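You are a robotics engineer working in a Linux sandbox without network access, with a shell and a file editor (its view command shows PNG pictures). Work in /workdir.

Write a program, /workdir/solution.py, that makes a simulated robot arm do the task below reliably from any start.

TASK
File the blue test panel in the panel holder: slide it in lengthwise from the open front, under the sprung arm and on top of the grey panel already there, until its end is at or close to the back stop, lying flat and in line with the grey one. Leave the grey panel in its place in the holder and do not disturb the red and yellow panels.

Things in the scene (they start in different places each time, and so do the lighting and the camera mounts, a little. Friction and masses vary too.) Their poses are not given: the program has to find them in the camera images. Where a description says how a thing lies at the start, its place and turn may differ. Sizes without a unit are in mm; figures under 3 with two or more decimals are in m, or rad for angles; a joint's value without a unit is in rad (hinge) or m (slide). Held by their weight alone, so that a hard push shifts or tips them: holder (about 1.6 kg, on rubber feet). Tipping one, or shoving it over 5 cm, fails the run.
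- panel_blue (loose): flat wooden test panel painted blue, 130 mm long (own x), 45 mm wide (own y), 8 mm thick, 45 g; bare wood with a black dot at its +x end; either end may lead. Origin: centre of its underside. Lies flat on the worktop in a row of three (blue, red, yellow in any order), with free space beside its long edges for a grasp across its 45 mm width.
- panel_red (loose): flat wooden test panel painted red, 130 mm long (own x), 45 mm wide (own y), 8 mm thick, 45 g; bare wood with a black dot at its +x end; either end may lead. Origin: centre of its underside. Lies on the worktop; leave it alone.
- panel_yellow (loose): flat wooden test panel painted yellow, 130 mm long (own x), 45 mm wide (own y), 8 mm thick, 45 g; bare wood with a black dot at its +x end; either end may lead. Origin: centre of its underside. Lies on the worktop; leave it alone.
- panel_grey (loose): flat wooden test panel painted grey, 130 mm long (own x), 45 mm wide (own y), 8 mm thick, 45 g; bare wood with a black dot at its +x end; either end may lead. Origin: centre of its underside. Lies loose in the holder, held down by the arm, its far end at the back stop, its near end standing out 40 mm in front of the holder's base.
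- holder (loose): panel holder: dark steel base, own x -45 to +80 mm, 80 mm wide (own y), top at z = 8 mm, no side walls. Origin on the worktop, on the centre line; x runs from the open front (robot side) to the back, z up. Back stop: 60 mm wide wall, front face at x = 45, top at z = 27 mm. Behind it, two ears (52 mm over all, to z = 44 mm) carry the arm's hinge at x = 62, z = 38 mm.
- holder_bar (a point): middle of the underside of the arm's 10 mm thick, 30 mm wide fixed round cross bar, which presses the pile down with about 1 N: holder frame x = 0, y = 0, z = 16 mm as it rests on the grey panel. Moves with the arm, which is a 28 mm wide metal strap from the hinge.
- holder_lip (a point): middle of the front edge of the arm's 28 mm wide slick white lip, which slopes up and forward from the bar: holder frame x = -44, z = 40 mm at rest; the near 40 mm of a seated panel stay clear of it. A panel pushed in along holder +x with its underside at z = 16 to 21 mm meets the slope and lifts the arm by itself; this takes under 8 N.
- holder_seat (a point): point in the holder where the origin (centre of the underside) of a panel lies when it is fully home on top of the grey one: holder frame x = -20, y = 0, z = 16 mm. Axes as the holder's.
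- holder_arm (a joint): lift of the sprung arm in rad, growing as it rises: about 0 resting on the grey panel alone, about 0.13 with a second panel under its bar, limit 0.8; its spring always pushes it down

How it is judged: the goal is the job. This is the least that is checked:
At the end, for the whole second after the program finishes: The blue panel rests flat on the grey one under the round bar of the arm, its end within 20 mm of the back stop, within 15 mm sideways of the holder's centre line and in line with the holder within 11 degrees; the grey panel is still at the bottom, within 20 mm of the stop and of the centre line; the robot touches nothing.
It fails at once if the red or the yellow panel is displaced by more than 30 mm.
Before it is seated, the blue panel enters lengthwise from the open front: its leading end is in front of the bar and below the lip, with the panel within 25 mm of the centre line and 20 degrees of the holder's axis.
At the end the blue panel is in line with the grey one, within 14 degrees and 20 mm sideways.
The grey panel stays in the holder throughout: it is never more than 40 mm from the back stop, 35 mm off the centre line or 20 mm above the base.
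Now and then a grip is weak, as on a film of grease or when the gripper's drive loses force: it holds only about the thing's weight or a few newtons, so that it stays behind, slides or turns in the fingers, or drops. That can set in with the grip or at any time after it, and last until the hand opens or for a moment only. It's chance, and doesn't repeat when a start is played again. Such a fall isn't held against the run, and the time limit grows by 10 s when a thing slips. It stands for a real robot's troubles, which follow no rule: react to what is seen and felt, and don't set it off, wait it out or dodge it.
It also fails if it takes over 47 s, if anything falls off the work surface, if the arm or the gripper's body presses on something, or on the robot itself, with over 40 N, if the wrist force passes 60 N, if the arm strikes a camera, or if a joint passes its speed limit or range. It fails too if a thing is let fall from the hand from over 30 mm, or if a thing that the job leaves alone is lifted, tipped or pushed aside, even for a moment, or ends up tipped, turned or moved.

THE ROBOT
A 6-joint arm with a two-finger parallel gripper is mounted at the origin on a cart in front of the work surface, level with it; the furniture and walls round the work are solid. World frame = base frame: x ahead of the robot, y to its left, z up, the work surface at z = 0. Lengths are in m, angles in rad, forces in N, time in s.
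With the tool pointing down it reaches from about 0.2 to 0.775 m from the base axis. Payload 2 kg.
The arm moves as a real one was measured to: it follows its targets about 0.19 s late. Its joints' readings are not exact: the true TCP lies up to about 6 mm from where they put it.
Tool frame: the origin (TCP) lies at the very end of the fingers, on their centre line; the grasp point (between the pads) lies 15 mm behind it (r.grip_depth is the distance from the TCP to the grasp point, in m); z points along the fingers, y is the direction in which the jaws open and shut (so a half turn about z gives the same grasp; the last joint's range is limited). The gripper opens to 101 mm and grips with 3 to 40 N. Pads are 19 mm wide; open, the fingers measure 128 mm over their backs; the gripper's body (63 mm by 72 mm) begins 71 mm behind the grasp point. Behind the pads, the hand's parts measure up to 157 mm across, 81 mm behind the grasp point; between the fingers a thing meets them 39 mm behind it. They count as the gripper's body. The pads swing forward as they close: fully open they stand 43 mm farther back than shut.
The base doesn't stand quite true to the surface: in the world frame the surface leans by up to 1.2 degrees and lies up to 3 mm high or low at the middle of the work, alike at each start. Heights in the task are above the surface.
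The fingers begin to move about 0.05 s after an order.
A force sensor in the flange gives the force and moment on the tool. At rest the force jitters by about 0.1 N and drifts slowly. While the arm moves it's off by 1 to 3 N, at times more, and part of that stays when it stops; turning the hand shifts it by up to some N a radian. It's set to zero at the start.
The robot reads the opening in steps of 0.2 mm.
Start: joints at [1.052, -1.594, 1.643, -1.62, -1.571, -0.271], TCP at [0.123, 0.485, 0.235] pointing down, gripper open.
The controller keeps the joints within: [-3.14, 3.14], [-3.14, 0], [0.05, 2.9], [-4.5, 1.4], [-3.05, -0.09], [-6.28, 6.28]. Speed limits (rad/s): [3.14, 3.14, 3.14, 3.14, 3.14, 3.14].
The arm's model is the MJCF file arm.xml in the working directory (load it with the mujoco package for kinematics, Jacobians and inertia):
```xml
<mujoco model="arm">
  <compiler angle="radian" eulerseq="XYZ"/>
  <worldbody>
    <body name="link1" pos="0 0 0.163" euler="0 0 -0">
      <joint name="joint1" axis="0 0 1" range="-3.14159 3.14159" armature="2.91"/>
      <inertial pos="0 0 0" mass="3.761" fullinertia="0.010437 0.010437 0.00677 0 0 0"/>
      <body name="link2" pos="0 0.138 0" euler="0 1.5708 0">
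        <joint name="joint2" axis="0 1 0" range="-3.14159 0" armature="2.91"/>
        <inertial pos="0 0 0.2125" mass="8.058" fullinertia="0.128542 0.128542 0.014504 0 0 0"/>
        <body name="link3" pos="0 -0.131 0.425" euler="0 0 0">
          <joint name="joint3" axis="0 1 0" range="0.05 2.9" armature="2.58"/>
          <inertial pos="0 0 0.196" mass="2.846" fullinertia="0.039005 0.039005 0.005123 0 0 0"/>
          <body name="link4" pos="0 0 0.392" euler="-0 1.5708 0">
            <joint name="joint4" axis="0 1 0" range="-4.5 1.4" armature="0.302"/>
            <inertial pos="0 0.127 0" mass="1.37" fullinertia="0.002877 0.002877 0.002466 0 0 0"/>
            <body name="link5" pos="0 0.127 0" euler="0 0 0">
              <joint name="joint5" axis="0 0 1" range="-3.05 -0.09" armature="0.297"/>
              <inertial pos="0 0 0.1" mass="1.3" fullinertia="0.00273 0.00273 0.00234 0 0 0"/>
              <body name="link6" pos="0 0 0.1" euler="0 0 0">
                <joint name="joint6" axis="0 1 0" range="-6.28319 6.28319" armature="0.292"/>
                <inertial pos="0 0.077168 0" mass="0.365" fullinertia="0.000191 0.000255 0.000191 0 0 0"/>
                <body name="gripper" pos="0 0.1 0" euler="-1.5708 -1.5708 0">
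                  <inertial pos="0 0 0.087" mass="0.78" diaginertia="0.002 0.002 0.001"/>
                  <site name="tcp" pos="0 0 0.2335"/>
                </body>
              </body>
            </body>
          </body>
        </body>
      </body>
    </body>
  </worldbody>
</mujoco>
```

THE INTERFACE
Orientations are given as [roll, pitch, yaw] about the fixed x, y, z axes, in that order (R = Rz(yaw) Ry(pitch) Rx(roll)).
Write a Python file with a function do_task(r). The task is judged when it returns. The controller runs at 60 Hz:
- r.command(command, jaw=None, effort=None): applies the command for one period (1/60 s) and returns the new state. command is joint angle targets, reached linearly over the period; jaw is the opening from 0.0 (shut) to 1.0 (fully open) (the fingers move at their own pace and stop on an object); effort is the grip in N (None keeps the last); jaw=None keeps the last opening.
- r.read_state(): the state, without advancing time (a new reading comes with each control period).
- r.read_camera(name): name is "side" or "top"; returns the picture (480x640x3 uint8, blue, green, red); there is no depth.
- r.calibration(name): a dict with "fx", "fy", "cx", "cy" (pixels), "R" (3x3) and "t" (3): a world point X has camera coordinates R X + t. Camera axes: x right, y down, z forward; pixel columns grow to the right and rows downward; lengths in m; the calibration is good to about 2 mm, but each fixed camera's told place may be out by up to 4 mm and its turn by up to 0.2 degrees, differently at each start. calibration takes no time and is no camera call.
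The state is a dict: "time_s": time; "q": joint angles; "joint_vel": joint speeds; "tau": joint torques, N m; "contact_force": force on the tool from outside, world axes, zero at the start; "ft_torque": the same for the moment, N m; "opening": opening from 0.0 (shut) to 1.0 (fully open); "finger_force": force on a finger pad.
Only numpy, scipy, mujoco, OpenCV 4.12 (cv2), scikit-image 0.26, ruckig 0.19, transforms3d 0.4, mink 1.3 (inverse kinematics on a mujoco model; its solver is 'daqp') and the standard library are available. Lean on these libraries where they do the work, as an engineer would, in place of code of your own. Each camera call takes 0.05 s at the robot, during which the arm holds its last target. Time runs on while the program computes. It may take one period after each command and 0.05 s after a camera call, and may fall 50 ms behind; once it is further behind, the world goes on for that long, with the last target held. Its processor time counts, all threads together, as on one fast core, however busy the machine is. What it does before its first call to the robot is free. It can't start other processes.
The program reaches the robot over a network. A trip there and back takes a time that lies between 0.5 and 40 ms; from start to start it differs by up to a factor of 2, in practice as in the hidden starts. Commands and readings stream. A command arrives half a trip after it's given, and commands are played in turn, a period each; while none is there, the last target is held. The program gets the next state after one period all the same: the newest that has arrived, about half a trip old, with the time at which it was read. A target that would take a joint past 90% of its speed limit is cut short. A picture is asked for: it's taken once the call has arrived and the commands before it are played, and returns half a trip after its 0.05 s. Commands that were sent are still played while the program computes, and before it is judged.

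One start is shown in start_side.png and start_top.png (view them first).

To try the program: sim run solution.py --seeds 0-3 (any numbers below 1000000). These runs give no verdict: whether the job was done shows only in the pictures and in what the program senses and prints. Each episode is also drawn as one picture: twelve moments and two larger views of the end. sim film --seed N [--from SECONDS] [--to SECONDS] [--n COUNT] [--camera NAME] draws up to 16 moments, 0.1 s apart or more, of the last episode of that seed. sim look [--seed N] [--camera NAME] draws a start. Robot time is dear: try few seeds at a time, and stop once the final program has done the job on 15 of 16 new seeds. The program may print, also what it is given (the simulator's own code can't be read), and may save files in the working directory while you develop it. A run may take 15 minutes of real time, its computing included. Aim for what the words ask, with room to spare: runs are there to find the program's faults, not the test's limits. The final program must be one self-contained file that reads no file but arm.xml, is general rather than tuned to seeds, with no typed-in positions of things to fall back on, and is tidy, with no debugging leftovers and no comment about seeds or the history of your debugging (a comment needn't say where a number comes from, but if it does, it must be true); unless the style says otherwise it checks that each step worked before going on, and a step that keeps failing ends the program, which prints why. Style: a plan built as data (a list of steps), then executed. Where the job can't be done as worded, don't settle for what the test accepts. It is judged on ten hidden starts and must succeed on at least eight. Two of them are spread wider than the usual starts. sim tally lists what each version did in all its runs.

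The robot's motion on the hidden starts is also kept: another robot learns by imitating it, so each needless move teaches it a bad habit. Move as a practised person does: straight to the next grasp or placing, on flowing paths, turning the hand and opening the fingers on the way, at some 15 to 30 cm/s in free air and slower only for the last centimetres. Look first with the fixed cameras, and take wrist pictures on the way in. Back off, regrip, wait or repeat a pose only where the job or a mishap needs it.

View /workdir/start_side.png

View /workdir/start_top.png

```bash
cd /workdir; ls -la; sim --help; cat arm.xml | head -5; nproc; which python python3
```

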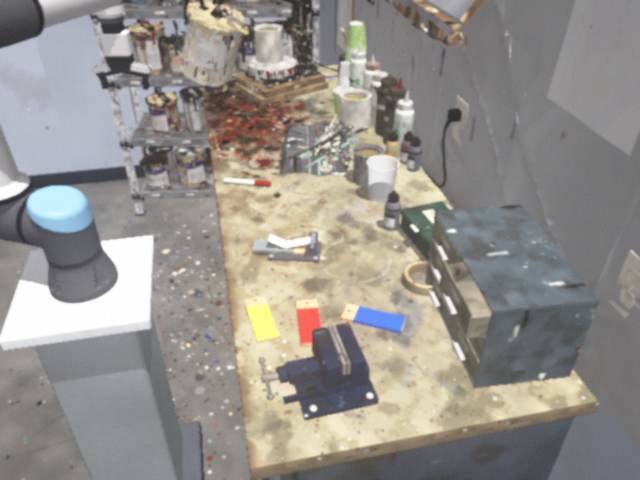

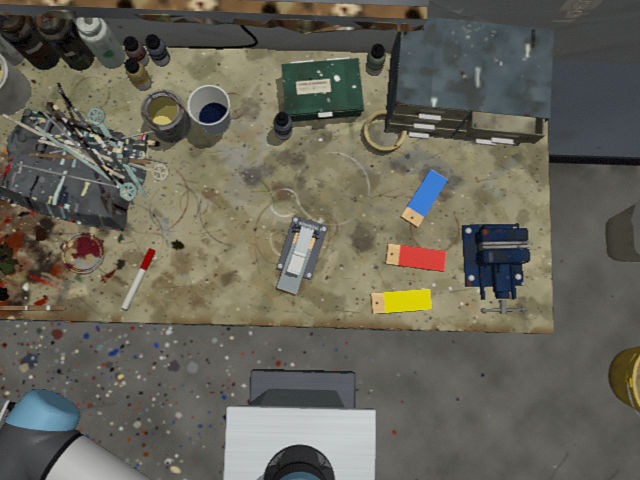

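```text
total 952
drwxr-xr-x  3 agent agent   4096 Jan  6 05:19 .
drwxr-xr-x 23 root  root    4096 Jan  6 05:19 ..
-rw-r--r--  1 agent agent   1909 Jan  1  1970 arm.xml
drwxr-xr-x  2 agent agent   4096 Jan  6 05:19 pics
-rw-r--r--  1 agent agent 455615 Jan  1  1970 start_side.png
-rw-r--r--  1 agent agent 496926 Jan  1  1970 start_top.png
usage: sim [-h] {run,look,film,tally} ...

positional arguments:
  {run,look,film,tally}

options:
  -h, --help            show this help message and exit
<mujoco model="arm">
  <compiler angle="radian" eulerseq="XYZ"/>
  <worldbody>
    <body name="link1" pos="0 0 0.163" euler="0 0 -0">
      <joint name="joint1" axis="0 0 1" range="-3.14159 3.14159" armature="2.91"/>
4
/bin/python
/bin/python3
```

```bash
cd /workdir; for c in run look film tally; do sim $c --help; done; ls pics; for s in 0 1 2 3 4 5; do sim look --seed $s; done; ls -la . pics
```

```text
usage: sim run [-h] [--seeds SEEDS] [--film] program

positional arguments:
  program

options:
  -h, --help     show this help message and exit
  --seeds SEEDS
  --film
usage: sim look [-h] [--seed SEED] [--camera CAMERA]

options:
  -h, --help       show this help message and exit
  --seed SEED
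  --camera CAMERA
usage: sim film [-h] [--seed SEED] [--from START] [--to STOP] [--n N]
                [--camera CAMERA]

options:
  -h, --help       show this help message and exit
  --seed SEED
  --from START
  --to STOP
  --n N
  --camera CAMERA
usage: sim tally [-h] [program]

positional arguments:
  program

options:
  -h, --help  show this help message and exit
picture: /workdir/pics/look_1.png
picture: /workdir/pics/look_2.png
picture: /workdir/pics/look_3.png
picture: /workdir/pics/look_4.png
picture: /workdir/pics/look_5.png
picture: /workdir/pics/look_6.png
.:
total 952
drwxr-xr-x  3 agent agent   4096 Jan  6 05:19 .
drwxr-xr-x 23 root  root    4096 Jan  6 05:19 ..
-rw-r--r--  1 agent agent   1909 Jan  1  1970 arm.xml
drwxr-xr-x  2 agent agent   4096 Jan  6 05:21 pics
-rw-r--r--  1 agent agent 455615 Jan  1  1970 start_side.png
-rw-r--r--  1 agent agent 496926 Jan  1  1970 start_top.png

pics:
total 2776
drwxr-xr-x 2 agent agent   4096 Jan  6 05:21 .
drwxr-xr-x 3 agent agent   4096 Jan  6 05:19 ..
-rw-r--r-- 1 agent agent 468377 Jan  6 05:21 look_1.png
-rw-r--r-- 1 agent agent 467785 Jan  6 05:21 look_2.png
-rw-r--r-- 1 agent agent 475196 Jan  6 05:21 look_3.png
-rw-r--r-- 1 agent agent 468440 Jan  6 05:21 look_4.png
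-rw-r--r-- 1 agent agent 461996 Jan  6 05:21 look_5.png
-rw-r--r-- 1 agent agent 475364 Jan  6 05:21 look_6.png
```

```bash
cd /workdir; mkdir -p data; cat > grab.py <<'E'
import numpy as np, pickle, glob, time
def do_task(r):
    n=len(glob.glob('/workdir/data/g*.pkl'))
    d={}
    for c in ('top','side'):
        d[c]=[r.read_camera(c) for _ in range(3)]; d[c+'_cal']=r.calibration(c)
    s=r.read_state(); print(s, r.grip_depth, d['top_cal'], d['side_cal'], dir(r))
    pickle.dump(d,open('/workdir/data/g%d.pkl'%int(time.time()*1000),'wb'))
E
time sim run grab.py --seeds 0-7; ls data pics
```

View /workdir/pics/look_2.png

```text
seed 0: ran (1.69 s)
  peaks (forces smoothed over 0.04 s; joint_speed as a share of its limit): {'wrist_N': 0.02, 'joint_speed': 0.0}
  printed:
    {'time_s': 0.3833, 'q': array([ 1.051668, -1.5939  ,  1.643412, -1.620312, -1.570788, -0.271272]), 'joint_vel': array([-0.00086713, -0.00076421, -0.00329179,  0.0008548 , -0.00158669,
            0.00311661]), 'tau': array([-2.69751906e-01, -2.12609150e+01, -2.24801004e+01, -2.35838862e+00,
           -1.03143810e-01,  9.04396573e-04]), 'contact_force': array([ 0.03667789, -0.0856487 , -0.04250521]), 'ft_torque': array([-0.00225569,  0.00034706,  0.0039665 ]), 'finger_force': 0.0, 'opening': 1.0005753968253968} 0.015 {'fx': 627.6413031949069, 'fy': 627.6413031949069, 'cx': 321.0162429113423, 'cy': 227.43771134178178, 'R': array([[ 0.00407547, -0.99998969,  0.00200508],
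           [-0.99141903, -0.00430251, -0.13065143],
           [ 0.13065871, -0.0014554 , -0.99142634]]), 't': array([-0.0046259 ,  0.54478954,  1.29819379])} {'fx': 556.2799890543935, 'fy': 556.2799890543935, 'cx': 318.18444299129663, 'cy': 237.62845474490308, 'R': array([[ 0.97862758, -0.20391911, -0.026553  ],
           [-0.14085211, -0.57061389, -0.80904912],
           [ 0.14982906,  0.79549782, -0.58714092]]), 't': array([-0.51802595,  0.10416762,  1.28522554])} ['PlanningError', '__class__', '__delattr__', '__dict__', '__dir__', '__doc__', '__eq__', '__format__', '__ge__', '__getattribute__', '__getstate__', '__gt__', '__hash__', '__init__', '__init_subclass__', '__le__', '__lt__', '__module__', '__ne__', '__new__', '__reduce__', '__reduce_ex__', '__repr__', '__setattr__', '__sizeof__', '__str__', '__subclasshook__', '__weakref__', 'calibration', 'command', 'grip_depth', 'read_camera', 'read_state']
seed 1: ran (1.7 s)
  peaks (forces smoothed over 0.04 s; joint_speed as a share of its limit): {'wrist_N': 0.02, 'joint_speed': 0.0}
  printed:
    {'time_s': 0.3917, 'q': array([ 1.051704, -1.593876,  1.643412, -1.620336, -1.570824, -0.27132 ]), 'joint_vel': array([-0.00145976,  0.00260507, -0.00261078,  0.00090462, -0.00196978,
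           -0.00179723]), 'tau': array([ -0.20855191, -21.17584425, -22.5356285 ,  -2.41586001,
             0.0466512 ,   0.07374567]), 'contact_force': array([-0.04061837, -0.04396789, -0.0661114 ]), 'ft_torque': array([-0.00796455,  0.00089477, -0.00718152]), 'finger_force': 0.0, 'opening': 1.0005753968253968} 0.015 {'fx': 627.6413031949069, 'fy': 627.6413031949069, 'cx': 321.0162429113423, 'cy': 227.43771134178178, 'R': array([[-0.01921978, -0.99979878,  0.00574528],
           [-0.99417547,  0.01850156, -0.10617357],
           [ 0.10604591, -0.00775245, -0.99433101]]), 't': array([-0.01245805,  0.51468614,  1.30803075])} {'fx': 556.2799890543935, 'fy': 556.2799890543935, 'cx': 318.18444299129663, 'cy': 237.62845474490308, 'R': array([[ 0.98275761, -0.18411901, -0.01696093],
           [-0.12595379, -0.59948099, -0.79041647],
           [ 0.13536294,  0.77892409, -0.61233499]]), 't': array([-0.52221916,  0.0764197 ,  1.30058349])} ['PlanningError', '__class__', '__delattr__', '__dict__', '__dir__', '__doc__', '__eq__', '__format__', '__ge__', '__getattribute__', '__getstate__', '__gt__', '__hash__', '__init__', '__init_subclass__', '__le__', '__lt__', '__module__', '__ne__', '__new__', '__reduce__', '__reduce_ex__', '__repr__', '__setattr__', '__sizeof__', '__str__', '__subclasshook__', '__weakref__', 'calibration', 'command', 'grip_depth', 'read_camera', 'read_state']
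seed 2: ran (1.71 s)
  peaks (forces smoothed over 0.04 s; joint_speed as a share of its limit): {'wrist_N': 0.02, 'joint_speed': 0.0}
  printed:
    {'time_s': 0.4, 'q': array([ 1.051692, -1.593864,  1.6434  , -1.620264, -1.570788, -0.271272]), 'joint_vel': array([ 0.00187879,  0.00270516,  0.00093477, -0.00039287, -0.0015916 ,
            0.00020037]), 'tau': array([-2.52882608e-01, -2.12272278e+01, -2.24769639e+01, -2.32647890e+00,
           -5.32800845e-02,  2.15003081e-02]), 'contact_force': array([ 0.15894509, -0.10491358,  0.08267185]), 'ft_torque': array([ 0.00448736,  0.00258508, -0.0002041 ]), 'finger_force': 0.0, 'opening': 1.0005753968253968} 0.015 {'fx': 627.6413031949069, 'fy': 627.6413031949069, 'cx': 321.0162429113423, 'cy': 227.43771134178178, 'R': array([[-0.02895174, -0.99956178, -0.00616819],
           [-0.99162979,  0.02949767, -0.12569901],
           [ 0.12582588,  0.00247736, -0.99204925]]), 't': array([4.73169008e-04, 5.28769463e-01, 1.32617647e+00])} {'fx': 556.2799890543935, 'fy': 556.2799890543935, 'cx': 318.18444299129663, 'cy': 237.62845474490308, 'R': array([[ 0.98104437, -0.1923977 , -0.02313135],
           [-0.13035514, -0.56689266, -0.81341272],
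           [ 0.14338575,  0.80100926, -0.58122688]]), 't': array([-0.53092276,  0.12480448,  1.29621531])} ['PlanningError', '__class__', '__delattr__', '__dict__', '__dir__', '__doc__', '__eq__', '__format__', '__ge__', '__getattribute__', '__getstate__', '__gt__', '__hash__', '__init__', '__init_subclass__', '__le__', '__lt__', '__module__', '__ne__', '__new__', '__reduce__', '__reduce_ex__', '__repr__', '__setattr__', '__sizeof__', '__str__', '__subclasshook__', '__weakref__', 'calibration', 'command', 'grip_depth', 'read_camera', 'read_state']
seed 3: ran (1.67 s)
  peaks (forces smoothed over 0.04 s; joint_speed as a share of its limit): {'wrist_N': 0.02, 'joint_speed': 0.0}
  printed:
    {'time_s': 0.3667, 'q': array([ 1.05168 , -1.593864,  1.643352, -1.620288, -1.570824, -0.271272]), 'joint_vel': array([-1.37169475e-03,  5.29464150e-05,  7.00472175e-04,  2.04169851e-03,
            2.57905239e-03,  4.65975416e-04]), 'tau': array([-2.55262235e-01, -2.11799722e+01, -2.25151426e+01, -2.39680951e+00,
           -2.11115833e-02,  6.04561440e-02]), 'contact_force': array([-0.03433047,  0.11082476, -0.01925862]), 'ft_torque': array([ 0.00502567, -0.00586055,  0.00309066]), 'finger_force': 0.0, 'opening': 1.0005753968253968} 0.015 {'fx': 627.6413031949069, 'fy': 627.6413031949069, 'cx': 321.0162429113423, 'cy': 227.43771134178178, 'R': array([[-0.01255197, -0.99990684, -0.00536284],
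           [-0.99346108,  0.01307936, -0.11341963],
           [ 0.11347921,  0.00390414, -0.9935327 ]]), 't': array([-0.00689074,  0.52695435,  1.32615109])} {'fx': 556.2799890543935, 'fy': 556.2799890543935, 'cx': 318.18444299129663, 'cy': 237.62845474490308, 'R': array([[ 0.98309638, -0.182496  ,  0.01472112],
           [-0.096515  , -0.58488543, -0.80535327],
           [ 0.15558392,  0.79031908, -0.59261235]]), 't': array([-0.53146226,  0.0799724 ,  1.29417629])} ['PlanningError', '__class__', '__delattr__', '__dict__', '__dir__', '__doc__', '__eq__', '__format__', '__ge__', '__getattribute__', '__getstate__', '__gt__', '__hash__', '__init__', '__init_subclass__', '__le__', '__lt__', '__module__', '__ne__', '__new__', '__reduce__', '__reduce_ex__', '__repr__', '__setattr__', '__sizeof__', '__str__', '__subclasshook__', '__weakref__', 'calibration', 'command', 'grip_depth', 'read_camera', 'read_state']
seed 4: ran (1.66 s)
  peaks (forces smoothed over 0.04 s; joint_speed as a share of its limit): {'wrist_N': 0.02, 'joint_speed': 0.0}
  printed:
    {'time_s': 0.3583, 'q': array([ 1.05168 , -1.593912,  1.6434  , -1.620288, -1.570812, -0.271272]), 'joint_vel': array([ 0.00024682, -0.00176505, -0.00088738, -0.00205054, -0.00101085,
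           -0.00084947]), 'tau': array([ -0.23798728, -21.26980222, -22.47479512,  -2.38519651,
            -0.05898532,   0.09992357]), 'contact_force': array([ 0.09478968, -0.16926254,  0.0722813 ]), 'ft_torque': array([-0.00179475, -0.00270923,  0.0005424 ]), 'finger_force': 0.0, 'opening': 1.0005753968253968} 0.015 {'fx': 627.6413031949069, 'fy': 627.6413031949069, 'cx': 321.0162429113423, 'cy': 227.43771134178178, 'R': array([[-0.03135711, -0.99949695,  0.0047514 ],
           [-0.99068859,  0.03044995, -0.13269863],
           [ 0.1324872 , -0.00886821, -0.99114504]]), 't': array([-0.00801794,  0.55092774,  1.2910763 ])} {'fx': 556.2799890543935, 'fy': 556.2799890543935, 'cx': 318.18444299129663, 'cy': 237.62845474490308, 'R': array([[ 0.98212923, -0.18795216,  0.00980663],
           [-0.10452383, -0.58802936, -0.8020575 ],
           [ 0.15651502,  0.78669909, -0.5971663 ]]), 't': array([-0.53772129,  0.09153333,  1.28917605])} ['PlanningError', '__class__', '__delattr__', '__dict__', '__dir__', '__doc__', '__eq__', '__format__', '__ge__', '__getattribute__', '__getstate__', '__gt__', '__hash__', '__init__', '__init_subclass__', '__le__', '__lt__', '__module__', '__ne__', '__new__', '__reduce__', '__reduce_ex__', '__repr__', '__setattr__', '__sizeof__', '__str__', '__subclasshook__', '__weakref__', 'calibration', 'command', 'grip_depth', 'read_camera', 'read_state']
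seed 5: ran (1.68 s)
  peaks (forces smoothed over 0.04 s; joint_speed as a share of its limit): {'wrist_N': 0.02, 'joint_speed': 0.0}
  printed:
    {'time_s': 0.375, 'q': array([ 1.051656, -1.593936,  1.643376, -1.62036 , -1.570788, -0.271308]), 'joint_vel': array([ 8.93004408e-05, -1.13774652e-03, -1.27572287e-03,  2.53162830e-03,
            3.15409334e-04,  2.30952241e-03]), 'tau': array([ -0.25332847, -21.18575659, -22.50444062,  -2.38800296,
            -0.08113334,  -0.10528843]), 'contact_force': array([ 0.05832611,  0.07530727, -0.00959422]), 'ft_torque': array([-0.00057399,  0.00112708,  0.00257586]), 'finger_force': 0.0, 'opening': 1.0005753968253968} 0.015 {'fx': 627.6413031949069, 'fy': 627.6413031949069, 'cx': 321.0162429113423, 'cy': 227.43771134178178, 'R': array([[-0.01837852, -0.99983032,  0.00124647],
           [-0.99029814,  0.01803153, -0.13778411],
           [ 0.13773825, -0.00376665, -0.9904615 ]]), 't': array([-0.00811313,  0.53587188,  1.32119574])} {'fx': 556.2799890543935, 'fy': 556.2799890543935, 'cx': 318.18444299129663, 'cy': 237.62845474490308, 'R': array([[ 0.98508018, -0.17022708, -0.02529396],
           [-0.11962675, -0.57164844, -0.81173117],
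           [ 0.12371937,  0.80264612, -0.58348326]]), 't': array([-0.51502003,  0.10515963,  1.30298224])} ['PlanningError', '__class__', '__delattr__', '__dict__', '__dir__', '__doc__', '__eq__', '__format__', '__ge__', '__getattribute__', '__getstate__', '__gt__', '__hash__', '__init__', '__init_subclass__', '__le__', '__lt__', '__module__', '__ne__', '__new__', '__reduce__', '__reduce_ex__', '__repr__', '__setattr__', '__sizeof__', '__str__', '__subclasshook__', '__weakref__', 'calibration', 'command', 'grip_depth', 'read_camera', 'read_state']
seed 6: ran (1.7 s)
  peaks (forces smoothed over 0.04 s; joint_speed as a share of its limit): {'wrist_N': 0.02, 'joint_speed': 0.0}
  printed:
    {'time_s': 0.3917, 'q': array([ 1.051716, -1.593876,  1.643376, -1.620288, -1.570812, -0.271272]), 'joint_vel': array([ 0.00088219, -0.00053655, -0.00084581,  0.00163069, -0.00260747,
            0.00198893]), 'tau': array([ -0.23811042, -21.13522401, -22.43610966,  -2.41890868,
            -0.04051957,   0.04995128]), 'contact_force': array([ 0.12322735, -0.05735366, -0.01120948]), 'ft_torque': array([ 0.00486918,  0.00407577, -0.00012369]), 'finger_force': 0.0, 'opening': 1.0005753968253968} 0.015 {'fx': 627.6413031949069, 'fy': 627.6413031949069, 'cx': 321.0162429113423, 'cy': 227.43771134178178, 'R': array([[ 0.02293083, -0.99973233, -0.0030736 ],
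           [-0.99218047, -0.02238011, -0.12278864],
           [ 0.12268699,  0.00586521, -0.99242808]]), 't': array([-0.03595591,  0.52336691,  1.32772736])} {'fx': 556.2799890543935, 'fy': 556.2799890543935, 'cx': 318.18444299129663, 'cy': 237.62845474490308, 'R': array([[ 0.98265667, -0.18539081, -0.0040149 ],
           [-0.11266283, -0.5796879 , -0.80701241],
           [ 0.14728529,  0.79346846, -0.59052083]]), 't': array([-0.52314507,  0.09817343,  1.3049727 ])} ['PlanningError', '__class__', '__delattr__', '__dict__', '__dir__', '__doc__', '__eq__', '__format__', '__ge__', '__getattribute__', '__getstate__', '__gt__', '__hash__', '__init__', '__init_subclass__', '__le__', '__lt__', '__module__', '__ne__', '__new__', '__reduce__', '__reduce_ex__', '__repr__', '__setattr__', '__sizeof__', '__str__', '__subclasshook__', '__weakref__', 'calibration', 'command', 'grip_depth', 'read_camera', 'read_state']
seed 7: ran (1.67 s)
  peaks (forces smoothed over 0.04 s; joint_speed as a share of its limit): {'wrist_N': 0.02, 'joint_speed': 0.0}
  printed:
    {'time_s': 0.3667, 'q': array([ 1.05174 , -1.593888,  1.643376, -1.6203  , -1.570788, -0.271308]), 'joint_vel': array([-0.00224892,  0.00187112,  0.0006065 , -0.00063066, -0.00266814,
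            0.00018051]), 'tau': array([-2.47340927e-01, -2.12316258e+01, -2.25641746e+01, -2.34014503e+00,
           -3.51098862e-02,  1.74497364e-02]), 'contact_force': array([-0.11774829, -0.02459551,  0.04136315]), 'ft_torque': array([ 0.00071124,  0.00013848, -0.00305251]), 'finger_force': 0.0, 'opening': 1.0005753968253968} 0.015 {'fx': 627.6413031949069, 'fy': 627.6413031949069, 'cx': 321.0162429113423, 'cy': 227.43771134178178, 'R': array([[-0.01633918, -0.99954285,  0.02543863],
           [-0.99362723,  0.01339415, -0.11191751],
           [ 0.11152562, -0.02710515, -0.99339184]]), 't': array([-0.03011495,  0.52342415,  1.30077158])} {'fx': 556.2799890543935, 'fy': 556.2799890543935, 'cx': 318.18444299129663, 'cy': 237.62845474490308, 'R': array([[ 0.98485739, -0.17311821,  0.00927377],
           [-0.0918643 , -0.56647936, -0.81893961],
           [ 0.14702676,  0.8056868 , -0.57380477]]), 't': array([-0.52233851,  0.08370776,  1.2979128 ])} ['PlanningError', '__class__', '__delattr__', '__dict__', '__dir__', '__doc__', '__eq__', '__format__', '__ge__', '__getattribute__', '__getstate__', '__gt__', '__hash__', '__init__', '__init_subclass__', '__le__', '__lt__', '__module__', '__ne__', '__new__', '__reduce__', '__reduce_ex__', '__repr__', '__setattr__', '__sizeof__', '__str__', '__subclasshook__', '__weakref__', 'calibration', 'command', 'grip_depth', 'read_camera', 'read_state']
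8 run
data:
g1799212891946.pkl
g1799212891961.pkl
g1799212891968.pkl
g1799212892033.pkl
g1799212899229.pkl
g1799212899342.pkl
g1799212900101.pkl
g1799212901004.pkl

pics:
look_1.png
look_2.png
look_3.png
look_4.png
look_5.png
look_6.png

real	0m15.931s
user	0m0.022s
sys	0m0.014s
```

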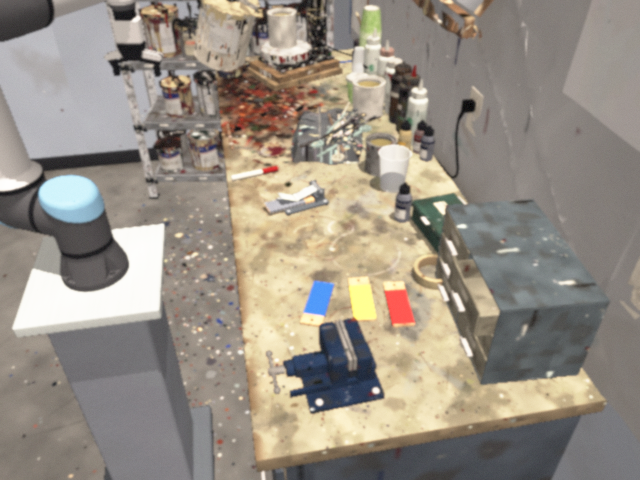

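```bash
cd /workdir; cat > viz.py <<'E'
import numpy as np, pickle, glob, cv2
def load(): return [pickle.load(open(f,'rb')) for f in sorted(glob.glob('data/g*.pkl'))]
def proj(c,X):
    P=X@c['R'].T+c['t']; return np.stack([c['fx']*P[...,0]/P[...,2]+c['cx'],c['fy']*P[...,1]/P[...,2]+c['cy']],-1)
def ortho(im,c,x0,x1,y0,y1,z,res):
    xs=np.arange(x1,x0,-res); ys=np.arange(y1,y0,-res)
    X=np.stack(np.broadcast_arrays(xs[:,None],ys[None],z),-1)
    uv=proj(c,X).astype(np.float32); return cv2.remap(im,uv[...,0],uv[...,1],cv2.INTER_CUBIC)
if __name__=='__main__':
    D=load()
    o=[ortho(d['top'][0],d['top_cal'],.3,.8,-.5,.4,0.008,.0013) for d in D]
    cv2.imwrite('pics/o.png',np.vstack([np.hstack(o[i:i+2]) for i in range(0,8,2)]))
    print([np.std(d['top'][0].astype(float)-d['top'][1]) for d in D])
E
python viz.py
```

View /workdir/pics/o.png

```text
[np.float64(2.399966193914493), np.float64(2.44636379614789), np.float64(2.3642848709002773), np.float64(2.444233150934924), np.float64(2.480321287309764), np.float64(2.590396364633454), np.float64(2.590275184209376), np.float64(2.690463275468391)]
```

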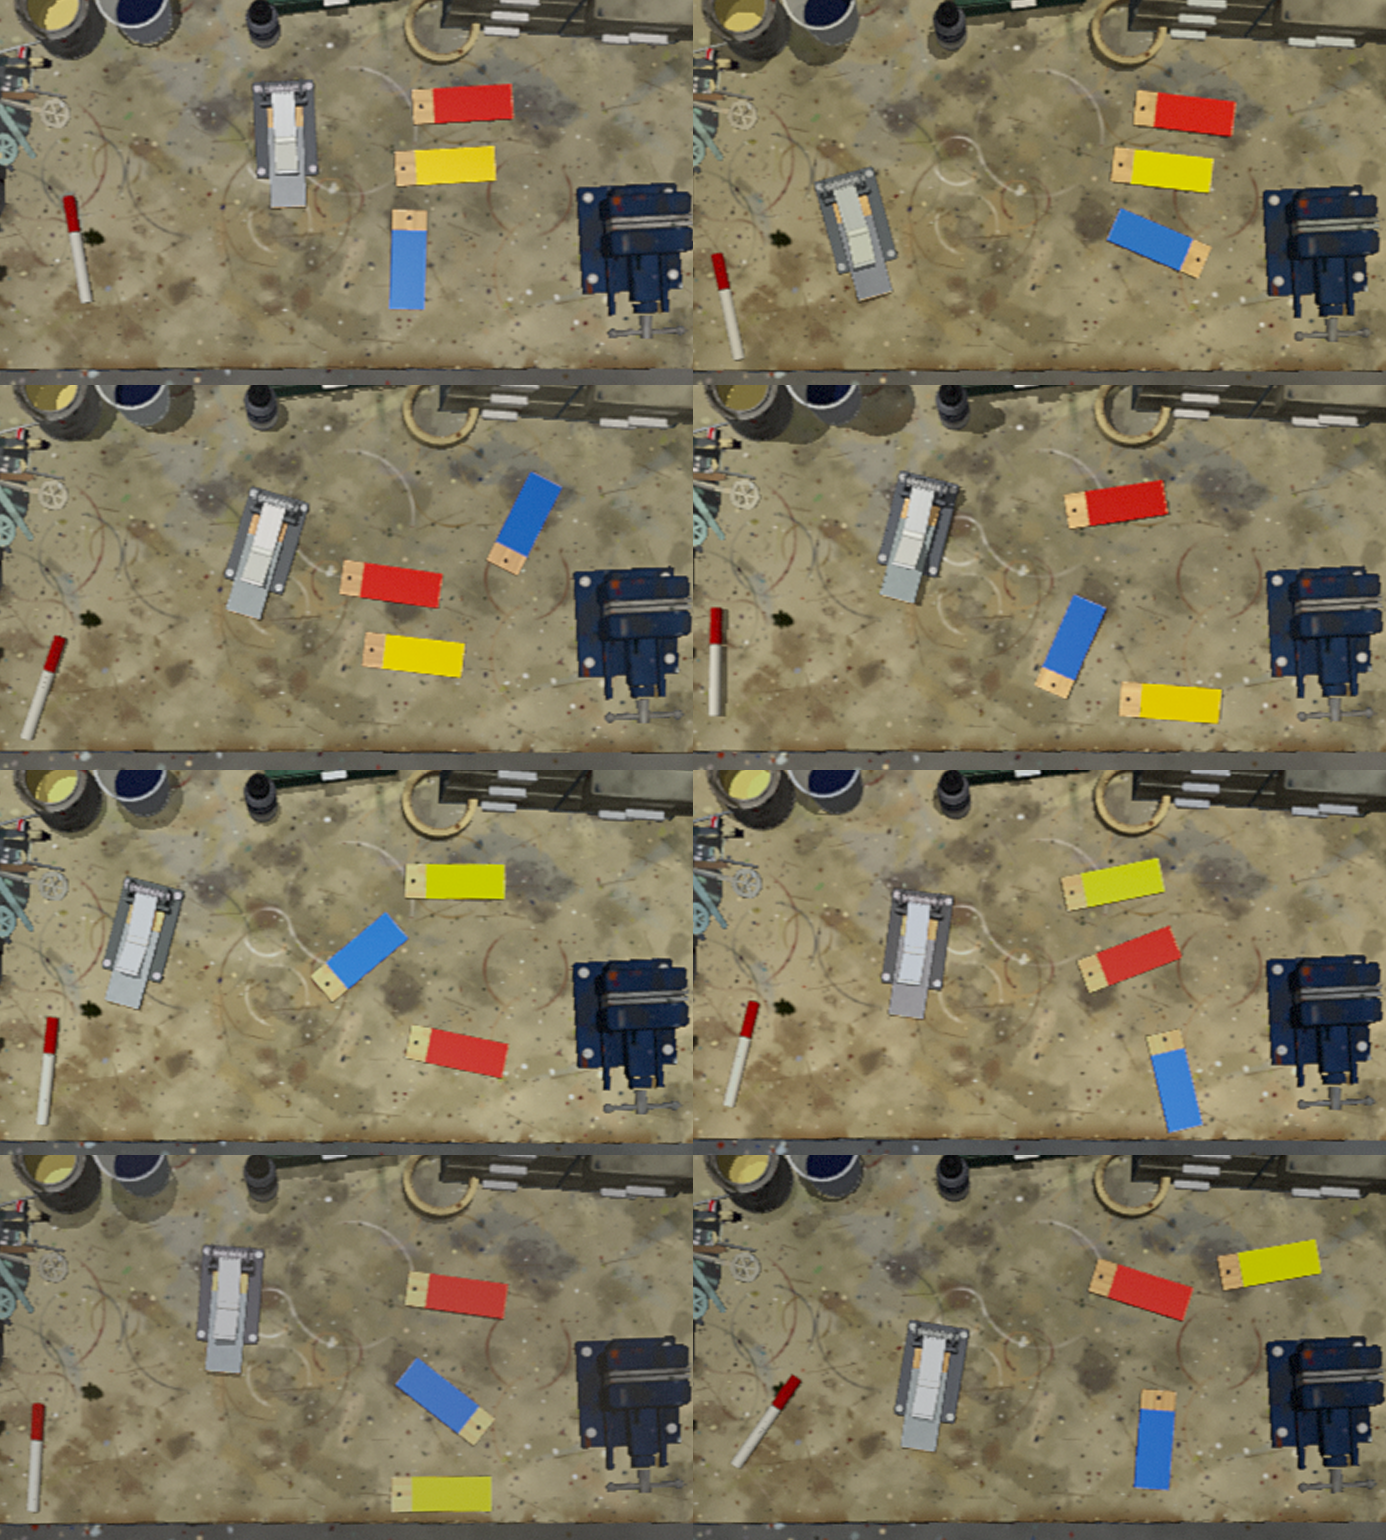

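```bash
cd /workdir; cat > v2.py <<'E'
from viz import *
D=load()
P=[(285,140),(162,230),(267,160),(225,145),(140,170),(225,180),(228,150),(238,230)]
o=[];s=[]
for d,(u,v) in zip(D,P):
    x=.8-v*.0013;y=.4-u*.0013
    o.append(ortho(np.mean(d['top'],0).astype(np.uint8),d['top_cal'],x-.11,x+.11,y-.08,y+.08,.012,.0005)[:440,:320])
    c=proj(d['side_cal'],np.array([x,y,.015])).astype(int)
    s.append(cv2.resize(np.mean(d['side'],0).astype(np.uint8)[c[1]-25:c[1]+25,c[0]-40:c[0]+40],(320,200),interpolation=cv2.INTER_CUBIC))
cv2.imwrite('pics/o.png',np.vstack([np.hstack(o[:4]),np.hstack(s[:4]),np.hstack(o[4:]),np.hstack(s[4:])]))
E
python v2.py
```

View /workdir/pics/o.png

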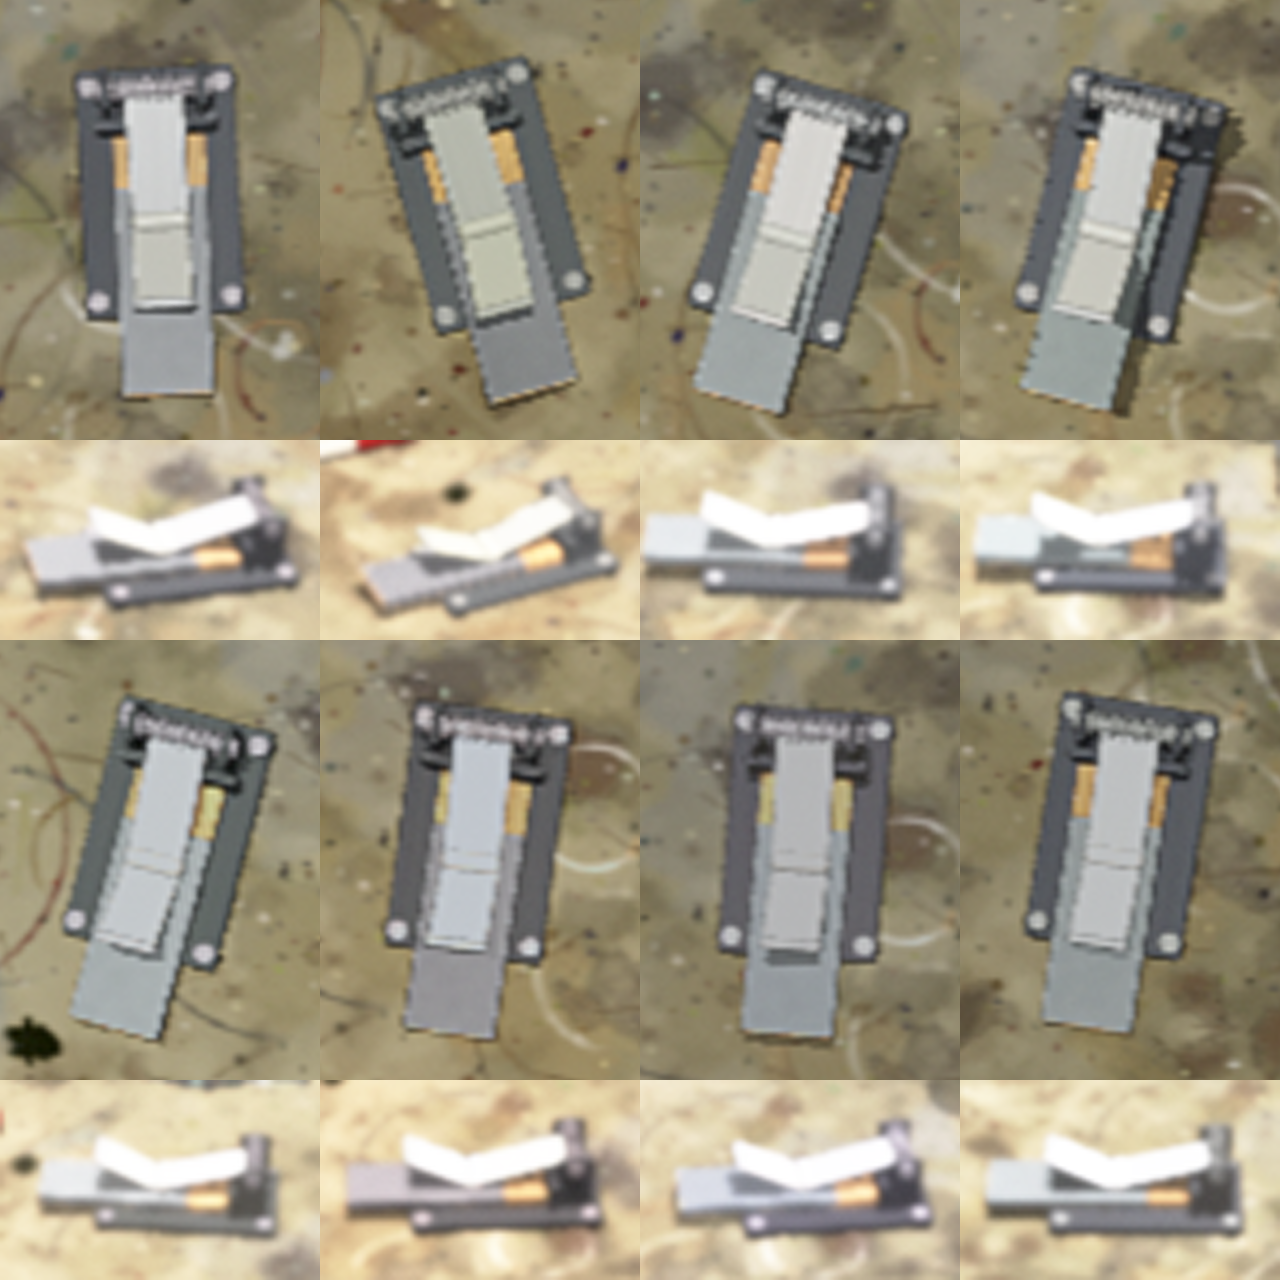

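```bash
cd /workdir; cat > exp1.py <<'E'
import numpy as np, pickle, time, mujoco, mink
from scipy.spatial.transform import Rotation as Rot
M=mujoco.MjModel.from_xml_path('arm.xml'); D=mujoco.MjData(M)
cfg=mink.Configuration(M); task=mink.FrameTask('tcp','site',1.0,1.0)
def fk(q):
    D.qpos[:]=q; mujoco.mj_kinematics(M,D); return D.site_xpos[0].copy(), D.site_xmat[0].reshape(3,3).copy()
def ik(p):
    R=Rot.from_euler('xyz',[np.pi,0,p[3]]).as_matrix()
    task.set_target(mink.SE3.from_rotation_and_translation(mink.SO3.from_matrix(R),p[:3]))
    for _ in range(2): cfg.integrate_inplace(mink.solve_ik(cfg,[task],1.0,'daqp',damping=1e-9),1.0)
    return cfg.q.copy()
def do_task(r):
    s=r.read_state(); cfg.update(s['q']); p,R=fk(s['q']); cur=np.r_[p,np.arctan2(R[1,0],R[0,0])]; print(cur)
    L=[]; ims=[]
    def cmd(p,jaw=None,tag=''):
        nonlocal s,cur
        cur=np.array(p,float); s=r.command(ik(cur),jaw,40); L.append((tag,cur.copy(),fk(s['q'])[0],dict(s)))
    def mv(g,T,jaw=None):
        a=cur.copy(); n=int(T*60)
        for i in range(1,n+1):
            u=i/n; cmd(a+(np.array(g)-a)*(10*u**3-15*u**4+6*u**5),jaw,'mv')
    yaw=cur[3]
    first=True
    for k,(x,y,w,v) in enumerate([(.38,.2,45,.015),(.38,-.05,45,.015),(.38,-.05,0,.015),(.38,-.05,60,.015),(.38,-.05,75,.025),(.7,-.06,45,.015),(.7,.2,45,.015)]):
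        sw=55*(0.998-np.sqrt(1-(0.0576+w/110)**2))/1000
        far=np.hypot(x-cur[0],y-cur[1])>.01
        if far:
            if not first: mv([cur[0],cur[1],.09,yaw],.6)
            mv([x,y,.09,yaw],1.7,w/101)
        else: mv([x,y,.03,yaw],.4); mv(cur,.4,w/101)
        first=False
        mv([x,y,.018-sw,yaw],.7)
        for i in range(20): cmd(cur,tag='w')
        if far: ims.append((fk(s['q']),r.read_camera('top'),r.read_camera('side')))
        f0=s['contact_force'][2]
        while s['contact_force'][2]-f0<4 and cur[2]>-.04: cmd(cur-[0,0,v/60,0],tag='d%d'%k)
        z=fk(s['q'])[0][2]; print(x,y,w,'z',z*1000,'z+sw',(z+sw)*1000,'cmd',cur[2]*1000,s['opening']*101,s['time_s'])
        for i in range(25): cmd([x,y,z+.001,yaw],tag='h%d'%k)
    pickle.dump((L,ims,r.calibration('top'),r.calibration('side')),open('/workdir/data/e1_%d.pkl'%int(time.time()*1000),'wb'))
E
sim run exp1.py --seeds 0; sim run exp1.py --seeds 2; python -c "import matplotlib; print(matplotlib.__version__)"
```

```text
seed 0: stopped at 19.54 s: the force at the wrist passed 60 N (19.54 s)
  peaks (forces smoothed over 0.04 s; joint_speed as a share of its limit): {'wrist_N': 60.15, 'joint_speed': 0.32}
  printed:
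    [0.12262314 0.48470091 0.23496972 1.32303967]
    0.38 0.2 45 z -4.488570830136595 z+sw 1.7583024611494604 cmd -7.496873291286076 45.02115079365079 4.1417
    0.38 -0.05 45 z -4.468327159180968 z+sw 1.778546132105088 cmd -7.496873291286076 45.02115079365079 9.3083
    0.38 -0.05 0 z 1.9781747954550621 z+sw 1.9594889980331758 cmd -0.9813142025781293 0.0 12.825
    0.38 -0.05 60 z -9.230716210438693 z+sw 1.7857863679971078 cmd -12.266502578435816 60.10802579365079 16.3583
    0.38 -0.05 75 z -16.176726906225014 z+sw 1.684719570851624 cmd -21.111446477076615 74.95542658730157 19.4583
seed 0 drawn, picture: /workdir/pics/film_9_0.png
1 run
seed 2: stopped at 26.70 s: the force at the wrist passed 60 N (26.7 s)
  peaks (forces smoothed over 0.04 s; joint_speed as a share of its limit): {'wrist_N': 65.03, 'joint_speed': 0.32}
  printed:
    [0.12260607 0.48471315 0.23496995 1.32300367]
    0.38 0.2 45 z -4.5075051670714625 z+sw 1.7393681242145933 cmd -7.496873291286076 45.02115079365079 4.1417
    0.38 -0.05 45 z 3.457258793306078 z+sw 9.704132084592134 cmd 0.5031267087139287 45.02115079365079 8.7833
    0.38 -0.05 0 z 1.9714467438960992 z+sw 1.952760946474213 cmd -0.9813142025781293 0.0 12.3
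    0.38 -0.05 60 z -1.3053942005034347 z+sw 9.711108377932367 cmd -4.266502578435808 60.10802579365079 15.3
    0.38 -0.05 75 z -8.300071767558064 z+sw 9.561374709518573 cmd -13.194779810409964 74.95542658730157 18.0833
    0.7 -0.06 45 z -7.25256387266654 z+sw -1.0056905813804837 cmd -10.246873291286079 45.02115079365079 23.4333
seed 2 drawn, picture: /workdir/pics/film_10_2.png
1 run
Traceback (most recent call last):
  File "<string>", line 1, in <module>
    import matplotlib; print(matplotlib.__version__)
    ^^^^^^^^^^^^^^^^^
ModuleNotFoundError: No module named 'matplotlib'
```

```bash
cd /workdir; python - <<'E'
s=open('exp1.py').read()
a=s.index('    yaw=cur[3]')
s=s[:a]+'''    w=45; sw=55*(0.998-np.sqrt(1-(0.0576+w/110)**2))/1000
    for k,(x,y,yaw) in enumerate([(.34,.18,1.57),(.5,.18,0),(.66,.2,0),(.68,-.07,0),(.52,-.03,0),(.35,-.04,0),(.35,-.04,3.1),(.36,-.27,1.57),(.5,-.26,1.57),(.62,-.3,0.)]):
        if k: mv([cur[0],cur[1],.07,cur[3]],.5)
        mv([x,y,.07,yaw],2.0 if k==0 else 1.6 if k==6 else 1.1,w/101)
        mv([x,y,.0055-(x-.38)*.0087-sw,yaw],.6)
        for i in range(18): cmd(cur,tag='w')
        f0=s['contact_force'][2]
        while s['contact_force'][2]-f0<2.5 and cur[2]>-.02: cmd(cur-[0,0,.005/60,0],tag='d%d'%k)
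        z=fk(s['q'])[0][2]; print(x,y,yaw,'z+sw',(z+sw)*1000,s['time_s'])
        for i in range(14): cmd([x,y,z+.001,yaw],tag='h%d'%k)
        if k in (0,3,9): pickle.dump(L,open('/workdir/data/e2.pkl','wb'))
'''
open('exp2.py','w').write(s)
E
sim run exp2.py --seeds 0
python - <<'E'
import pickle,numpy as np
np.set_printoptions(precision=2,suppress=True,linewidth=150)
L=pickle.load(open('/workdir/data/e2.pkl','rb'))
i=[k for k,l in enumerate(L) if l[0]=='h3'][0]
for l in L[i-6:i+22]: print(l[0],l[3]['time_s'],round(l[1][2]*1e3,2),round(l[2][2]*1e3,2),l[3]['contact_force'],l[3]['ft_torque'])
for l in L[:400:8]: print(l[0],l[3]['time_s'],l[1][:3]*1e3,l[2]*1e3,l[3]['contact_force'],l[3]['ft_torque'],round(l[3]['opening']*101,1))
E
```

```text
seed 0: ran (37.01 s)
  peaks (forces smoothed over 0.04 s; joint_speed as a share of its limit): {'wrist_N': 42.24, 'joint_speed': 0.89}
  printed:
    [0.12262314 0.48470091 0.23496972 1.32303967]
    0.34 0.18 1.57 z+sw 2.1698612840227085 3.825
    0.5 0.18 0 z+sw 0.7717057914449124 7.4917
    0.66 0.2 0 z+sw -0.45680535021556423 11.125
    0.68 -0.07 0 z+sw -0.6273687595647146 14.7583
    0.52 -0.03 0 z+sw 6.886339538090749 17.575
    0.35 -0.04 0 z+sw 2.339888804946002 21.1917
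    0.35 -0.04 3.1 z+sw 2.3392744177244595 25.3083
    0.36 -0.27 1.57 z+sw 2.095121567403343 28.9583
    0.5 -0.26 1.57 z+sw 0.8365622276239517 32.625
    0.62 -0.3 0.0 z+sw 6.919930551304512 35.4583
seed 0 drawn, picture: /workdir/pics/film_11_0.png
1 run
d3 14.675 -7.44 -6.47 [ 6.18 -6.85 -0.12] [-0.25 -0.21 -0.08]
d3 14.6917 -7.52 -6.53 [ 6.04 -6.84 -0.05] [-0.25 -0.21 -0.07]
d3 14.7083 -7.61 -6.62 [ 6.01 -6.9   0.01] [-0.24 -0.21 -0.08]
d3 14.725 -7.69 -6.7 [ 5.88 -7.    0.04] [-0.24 -0.2  -0.07]
d3 14.7417 -7.77 -6.8 [ 5.98 -6.97 -0.11] [-0.26 -0.21 -0.07]
d3 14.7583 -7.86 -6.87 [ 5.19 -6.59  3.16] [-0.22  0.13 -0.1 ]
h3 14.775 -5.87 -6.91 [ 4.38 -6.23  3.92] [-0.14  0.41 -0.13]
h3 14.7917 -5.87 -6.92 [ 3.72 -6.15  5.09] [-0.14  0.58 -0.14]
h3 14.8083 -5.87 -6.93 [ 3.45 -5.85  6.06] [-0.1   0.75 -0.16]
h3 14.825 -5.87 -6.89 [ 3.1  -5.82  6.52] [-0.09  0.81 -0.16]
h3 14.8417 -5.87 -6.94 [ 3.71 -6.19  4.4 ] [-0.1   0.56 -0.14]
h3 14.8583 -5.87 -6.86 [ 4.67 -6.6   2.19] [-0.18  0.22 -0.11]
h3 14.875 -5.87 -6.79 [ 5.66 -6.93  0.49] [-0.25 -0.05 -0.09]
h3 14.8917 -5.87 -6.78 [ 6.08 -7.    0.13] [-0.25 -0.22 -0.08]
h3 14.9083 -5.87 -6.68 [ 5.98 -7.02 -0.2 ] [-0.25 -0.21 -0.08]
h3 14.925 -5.87 -6.62 [ 6.27 -7.1  -0.23] [-0.25 -0.21 -0.07]
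h3 14.9417 -5.87 -6.56 [ 6.04 -7.13 -0.09] [-0.25 -0.21 -0.08]
h3 14.9583 -5.87 -6.46 [ 6.01 -6.69  0.02] [-0.25 -0.21 -0.07]
h3 14.975 -5.87 -6.4 [ 6.02 -6.77 -0.07] [-0.25 -0.21 -0.08]
h3 14.9917 -5.87 -6.33 [ 6.16 -6.78  0.03] [-0.25 -0.2  -0.08]
mv 15.0083 -5.85 -6.22 [ 5.79 -6.82  0.04] [-0.25 -0.2  -0.07]
mv 15.025 -5.67 -6.2 [ 5.93 -6.9   0.01] [-0.24 -0.21 -0.07]
mv 15.0417 -5.22 -6.14 [ 5.8  -6.88 -0.12] [-0.25 -0.2  -0.08]
mv 15.0583 -4.42 -6.12 [ 5.94 -6.63 -0.02] [-0.25 -0.21 -0.08]
mv 15.075 -3.18 -6.05 [ 5.95 -6.98  0.16] [-0.25 -0.21 -0.07]
mv 15.0917 -1.48 -6.03 [ 5.8  -6.8   0.21] [-0.24 -0.21 -0.08]
mv 15.1083 0.71 -5.97 [ 5.97 -6.81 -0.14] [-0.25 -0.2  -0.07]
mv 15.125 3.37 -5.89 [ 5.65 -6.79 -0.11] [-0.25 -0.2  -0.07]
mv 0.0083 [122.62 484.7  234.97] [122.62 484.73 234.99] [-0.23 -0.02  0.03] [-0.  0. -0.] 101.1
mv 0.1417 [123.44 483.56 234.35] [122.65 484.69 234.97] [0.11 0.11 0.07] [-0.  0.  0.] 96.0
mv 0.275 [127.56 477.77 231.22] [123.25 483.84 234.49] [-0.35 -0.23  0.06] [0.02 0.03 0.  ] 82.9
mv 0.4083 [136.65 465.04 224.33] [126.23 479.75 232.26] [-1.04  0.45  0.41] [ 0.06  0.05 -0.  ] 64.2
mv 0.5417 [151.23 444.6  213.26] [133.37 469.93 226.96] [-1.32  0.6  -0.47] [0.06 0.08 0.  ] 45.3
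mv 0.675 [170.96 416.94 198.28] [145.74 453.05 217.86] [-1.99  1.32  0.21] [ 0.09  0.08 -0.01] 45.0
mv 0.8083 [194.78 383.56 180.21] [163.36 429.01 204.89] [-1.75  0.34  0.18] [ 0.07  0.08 -0.  ] 45.0
mv 0.9417 [221.14 346.61 160.2 ] [185.52 398.72 188.5 ] [-1.47 -0.28 -0.28] [0.05 0.06 0.  ] 45.0
mv 1.075 [248.22 308.66 139.66] [210.82 363.98 169.63] [-1.55  1.42  0.14] [ 0.03  0.06 -0.  ] 45.0
mv 1.2083 [274.1  272.37 120.01] [237.42 327.12 149.51] [-0.59  1.2  -0.3 ] [-0.    0.03  0.01] 45.0
mv 1.3417 [297.03 240.24 102.61] [263.47 290.66 129.57] [-1.78  0.57 -1.17] [-0.03  0.04  0.01] 45.0
mv 1.475 [315.55 214.28  88.56] [287.17 257.04 111.3 ] [-1.73  0.42 -0.17] [-0.04  0.03 -0.01] 45.0
mv 1.6083 [328.76 195.76  78.53] [307.04 228.42  95.82] [-1.49  0.84  0.1 ] [-0.07  0.01  0.  ] 45.0
mv 1.7417 [336.51 184.89  72.65] [322.12 206.4   84.02] [-1.09  0.38 -0.2 ] [-0.06 -0.01  0.  ] 45.0
mv 1.875 [339.61 180.55  70.3 ] [332.06 191.73  76.2 ] [-1.71  0.22 -0.42] [-0.05  0.02  0.  ] 45.0
mv 2.0083 [340.   180.    69.99] [337.32 183.96  72.1 ] [-2.08  0.2  -0.26] [-0.04  0.05  0.  ] 45.0
mv 2.1417 [340.   180.    62.71] [339.29 181.08  70.42] [-2.17  0.81 -0.23] [-0.    0.06  0.  ] 45.0
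mv 2.275 [340.   180.    38.46] [340.13 180.35  65.01] [-2.41  0.71  1.32] [0.   0.09 0.01] 45.0
mv 2.4083 [340.  180.   11.6] [340.61 180.17  47.6 ] [-1.74  0.2   0.43] [-0.    0.08  0.01] 45.0
mv 2.5417 [340.   180.    -0.04] [340.55 180.08  23.72] [-2.91  0.23 -0.36] [0.01 0.07 0.  ] 45.0
w 2.675 [340.  180.   -0.4] [340.04 179.99   7.35] [-1.99  0.7  -0.72] [ 0.01  0.08 -0.  ] 45.0
w 2.8083 [340.  180.   -0.4] [340.   179.98   1.65] [-2.06  0.2  -0.17] [-0.01  0.08  0.  ] 45.0
d0 2.9417 [340.   180.    -0.65] [339.97 179.98   0.1 ] [-1.45  0.46  0.21] [ 0.    0.05 -0.  ] 45.0
d0 3.075 [340.   180.    -1.32] [340.   180.    -0.43] [-1.44  0.46  0.05] [ 0.01  0.05 -0.  ] 45.0
d0 3.2083 [340.   180.    -1.98] [340.02 180.    -1.01] [-1.76  0.1  -0.13] [-0.    0.06  0.01] 45.0
d0 3.3417 [340.   180.    -2.65] [340.01 180.    -1.66] [-1.97  0.17  0.22] [-0.01  0.07  0.  ] 45.0
d0 3.475 [340.   180.    -3.32] [340.02 180.    -2.32] [-2.25  0.4   0.43] [0.01 0.08 0.  ] 45.0
d0 3.6083 [340.   180.    -3.98] [340.01 180.    -2.99] [-2.48  0.46 -0.18] [0.01 0.08 0.  ] 45.0
d0 3.7417 [340.   180.    -4.65] [340.   180.    -3.66] [-2.39  0.29 -0.06] [0.   0.07 0.  ] 45.0
h0 3.875 [340.   180.    -3.08] [340.12 180.    -4.17] [-7.53 -0.94 12.65] [-0.36  1.52 -0.03] 45.0
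h0 4.0083 [340.   180.    -3.08] [339.99 180.01  -3.76] [-2.19  0.64  0.1 ] [0.01 0.07 0.  ] 45.0
mv 4.1417 [340.   180.    -0.48] [340.   179.99  -3.28] [-2.31  0.33 -0.04] [0.01 0.08 0.  ] 45.0
mv 4.275 [340.   180.    24.43] [339.78 179.94  -0.83] [-1.86  0.35 -1.11] [0.   0.06 0.01] 45.0
mv 4.4083 [340.   180.    58.08] [339.92 179.95  15.41] [-2.64  1.13 -1.39] [ 0.01  0.07 -0.  ] 45.0
mv 4.5417 [340.   180.    69.97] [340.85 180.08  42.99] [-1.63  1.15 -0.17] [0.01 0.05 0.  ] 45.0
mv 4.675 [341.62 180.    70.  ] [340.86 180.15  61.75] [-2.11  0.3   0.32] [0.01 0.08 0.  ] 45.0
mv 4.8083 [352.96 180.    70.  ] [341.62 180.07  67.87] [-2.69 -0.02 -0.24] [0.   0.14 0.01] 45.0
mv 4.9417 [377.25 180.    70.  ] [349.32 180.05  69.57] [-2.23  0.47  0.19] [0.   0.19 0.01] 45.0
mv 5.075 [410.93 180.    70.  ] [367.93 180.14  70.24] [-1.08 -0.78 -0.98] [-0.02  0.13  0.01] 45.0
mv 5.2083 [446.68 180.    70.  ] [396.59 180.18  70.65] [ 1.55 -1.75 -0.63] [-0.03 -0.   -0.  ] 45.0
mv 5.3417 [476.41 180.    70.  ] [430.07 180.2   70.8 ] [ 3.87 -2.13  0.4 ] [-0.07 -0.15 -0.03] 45.0
mv 5.475 [494.32 180.    70.  ] [461.27 180.09  70.64] [ 5.48 -4.24 -0.09] [-0.15 -0.27 -0.05] 45.0
mv 5.6083 [499.86 180.    70.  ] [483.74 180.02  70.31] [ 6.35 -5.3   0.07] [-0.21 -0.31 -0.06] 45.0
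mv 5.7417 [500.   180.    68.46] [495.02 179.97  70.04] [ 6.43 -6.5   0.44] [-0.22 -0.27 -0.07] 45.0
mv 5.875 [500.   180.    51.86] [498.81 179.99  68.6 ] [ 6.28 -7.09  0.75] [-0.24 -0.23 -0.08] 45.0
mv 6.0083 [500.   180.    23.09] [500.12 180.07  57.62] [ 6.17 -6.27  1.16] [-0.23 -0.21 -0.07] 45.0
mv 6.1417 [500.   180.     2.07] [500.45 180.06  34.96] [ 5.95 -6.53  0.7 ] [-0.23 -0.23 -0.07] 45.0
w 6.275 [500.   180.    -1.79] [500.11 180.    12.85] [ 5.72 -6.63 -0.48] [-0.23 -0.22 -0.08] 45.0
w 6.4083 [500.   180.    -1.79] [499.9  179.99   2.3 ] [ 6.   -7.01 -0.24] [-0.25 -0.21 -0.08] 45.0
w 6.5417 [500.   180.    -1.79] [499.92 180.    -0.79] [ 5.86 -6.96  0.13] [-0.25 -0.21 -0.07] 45.0
```

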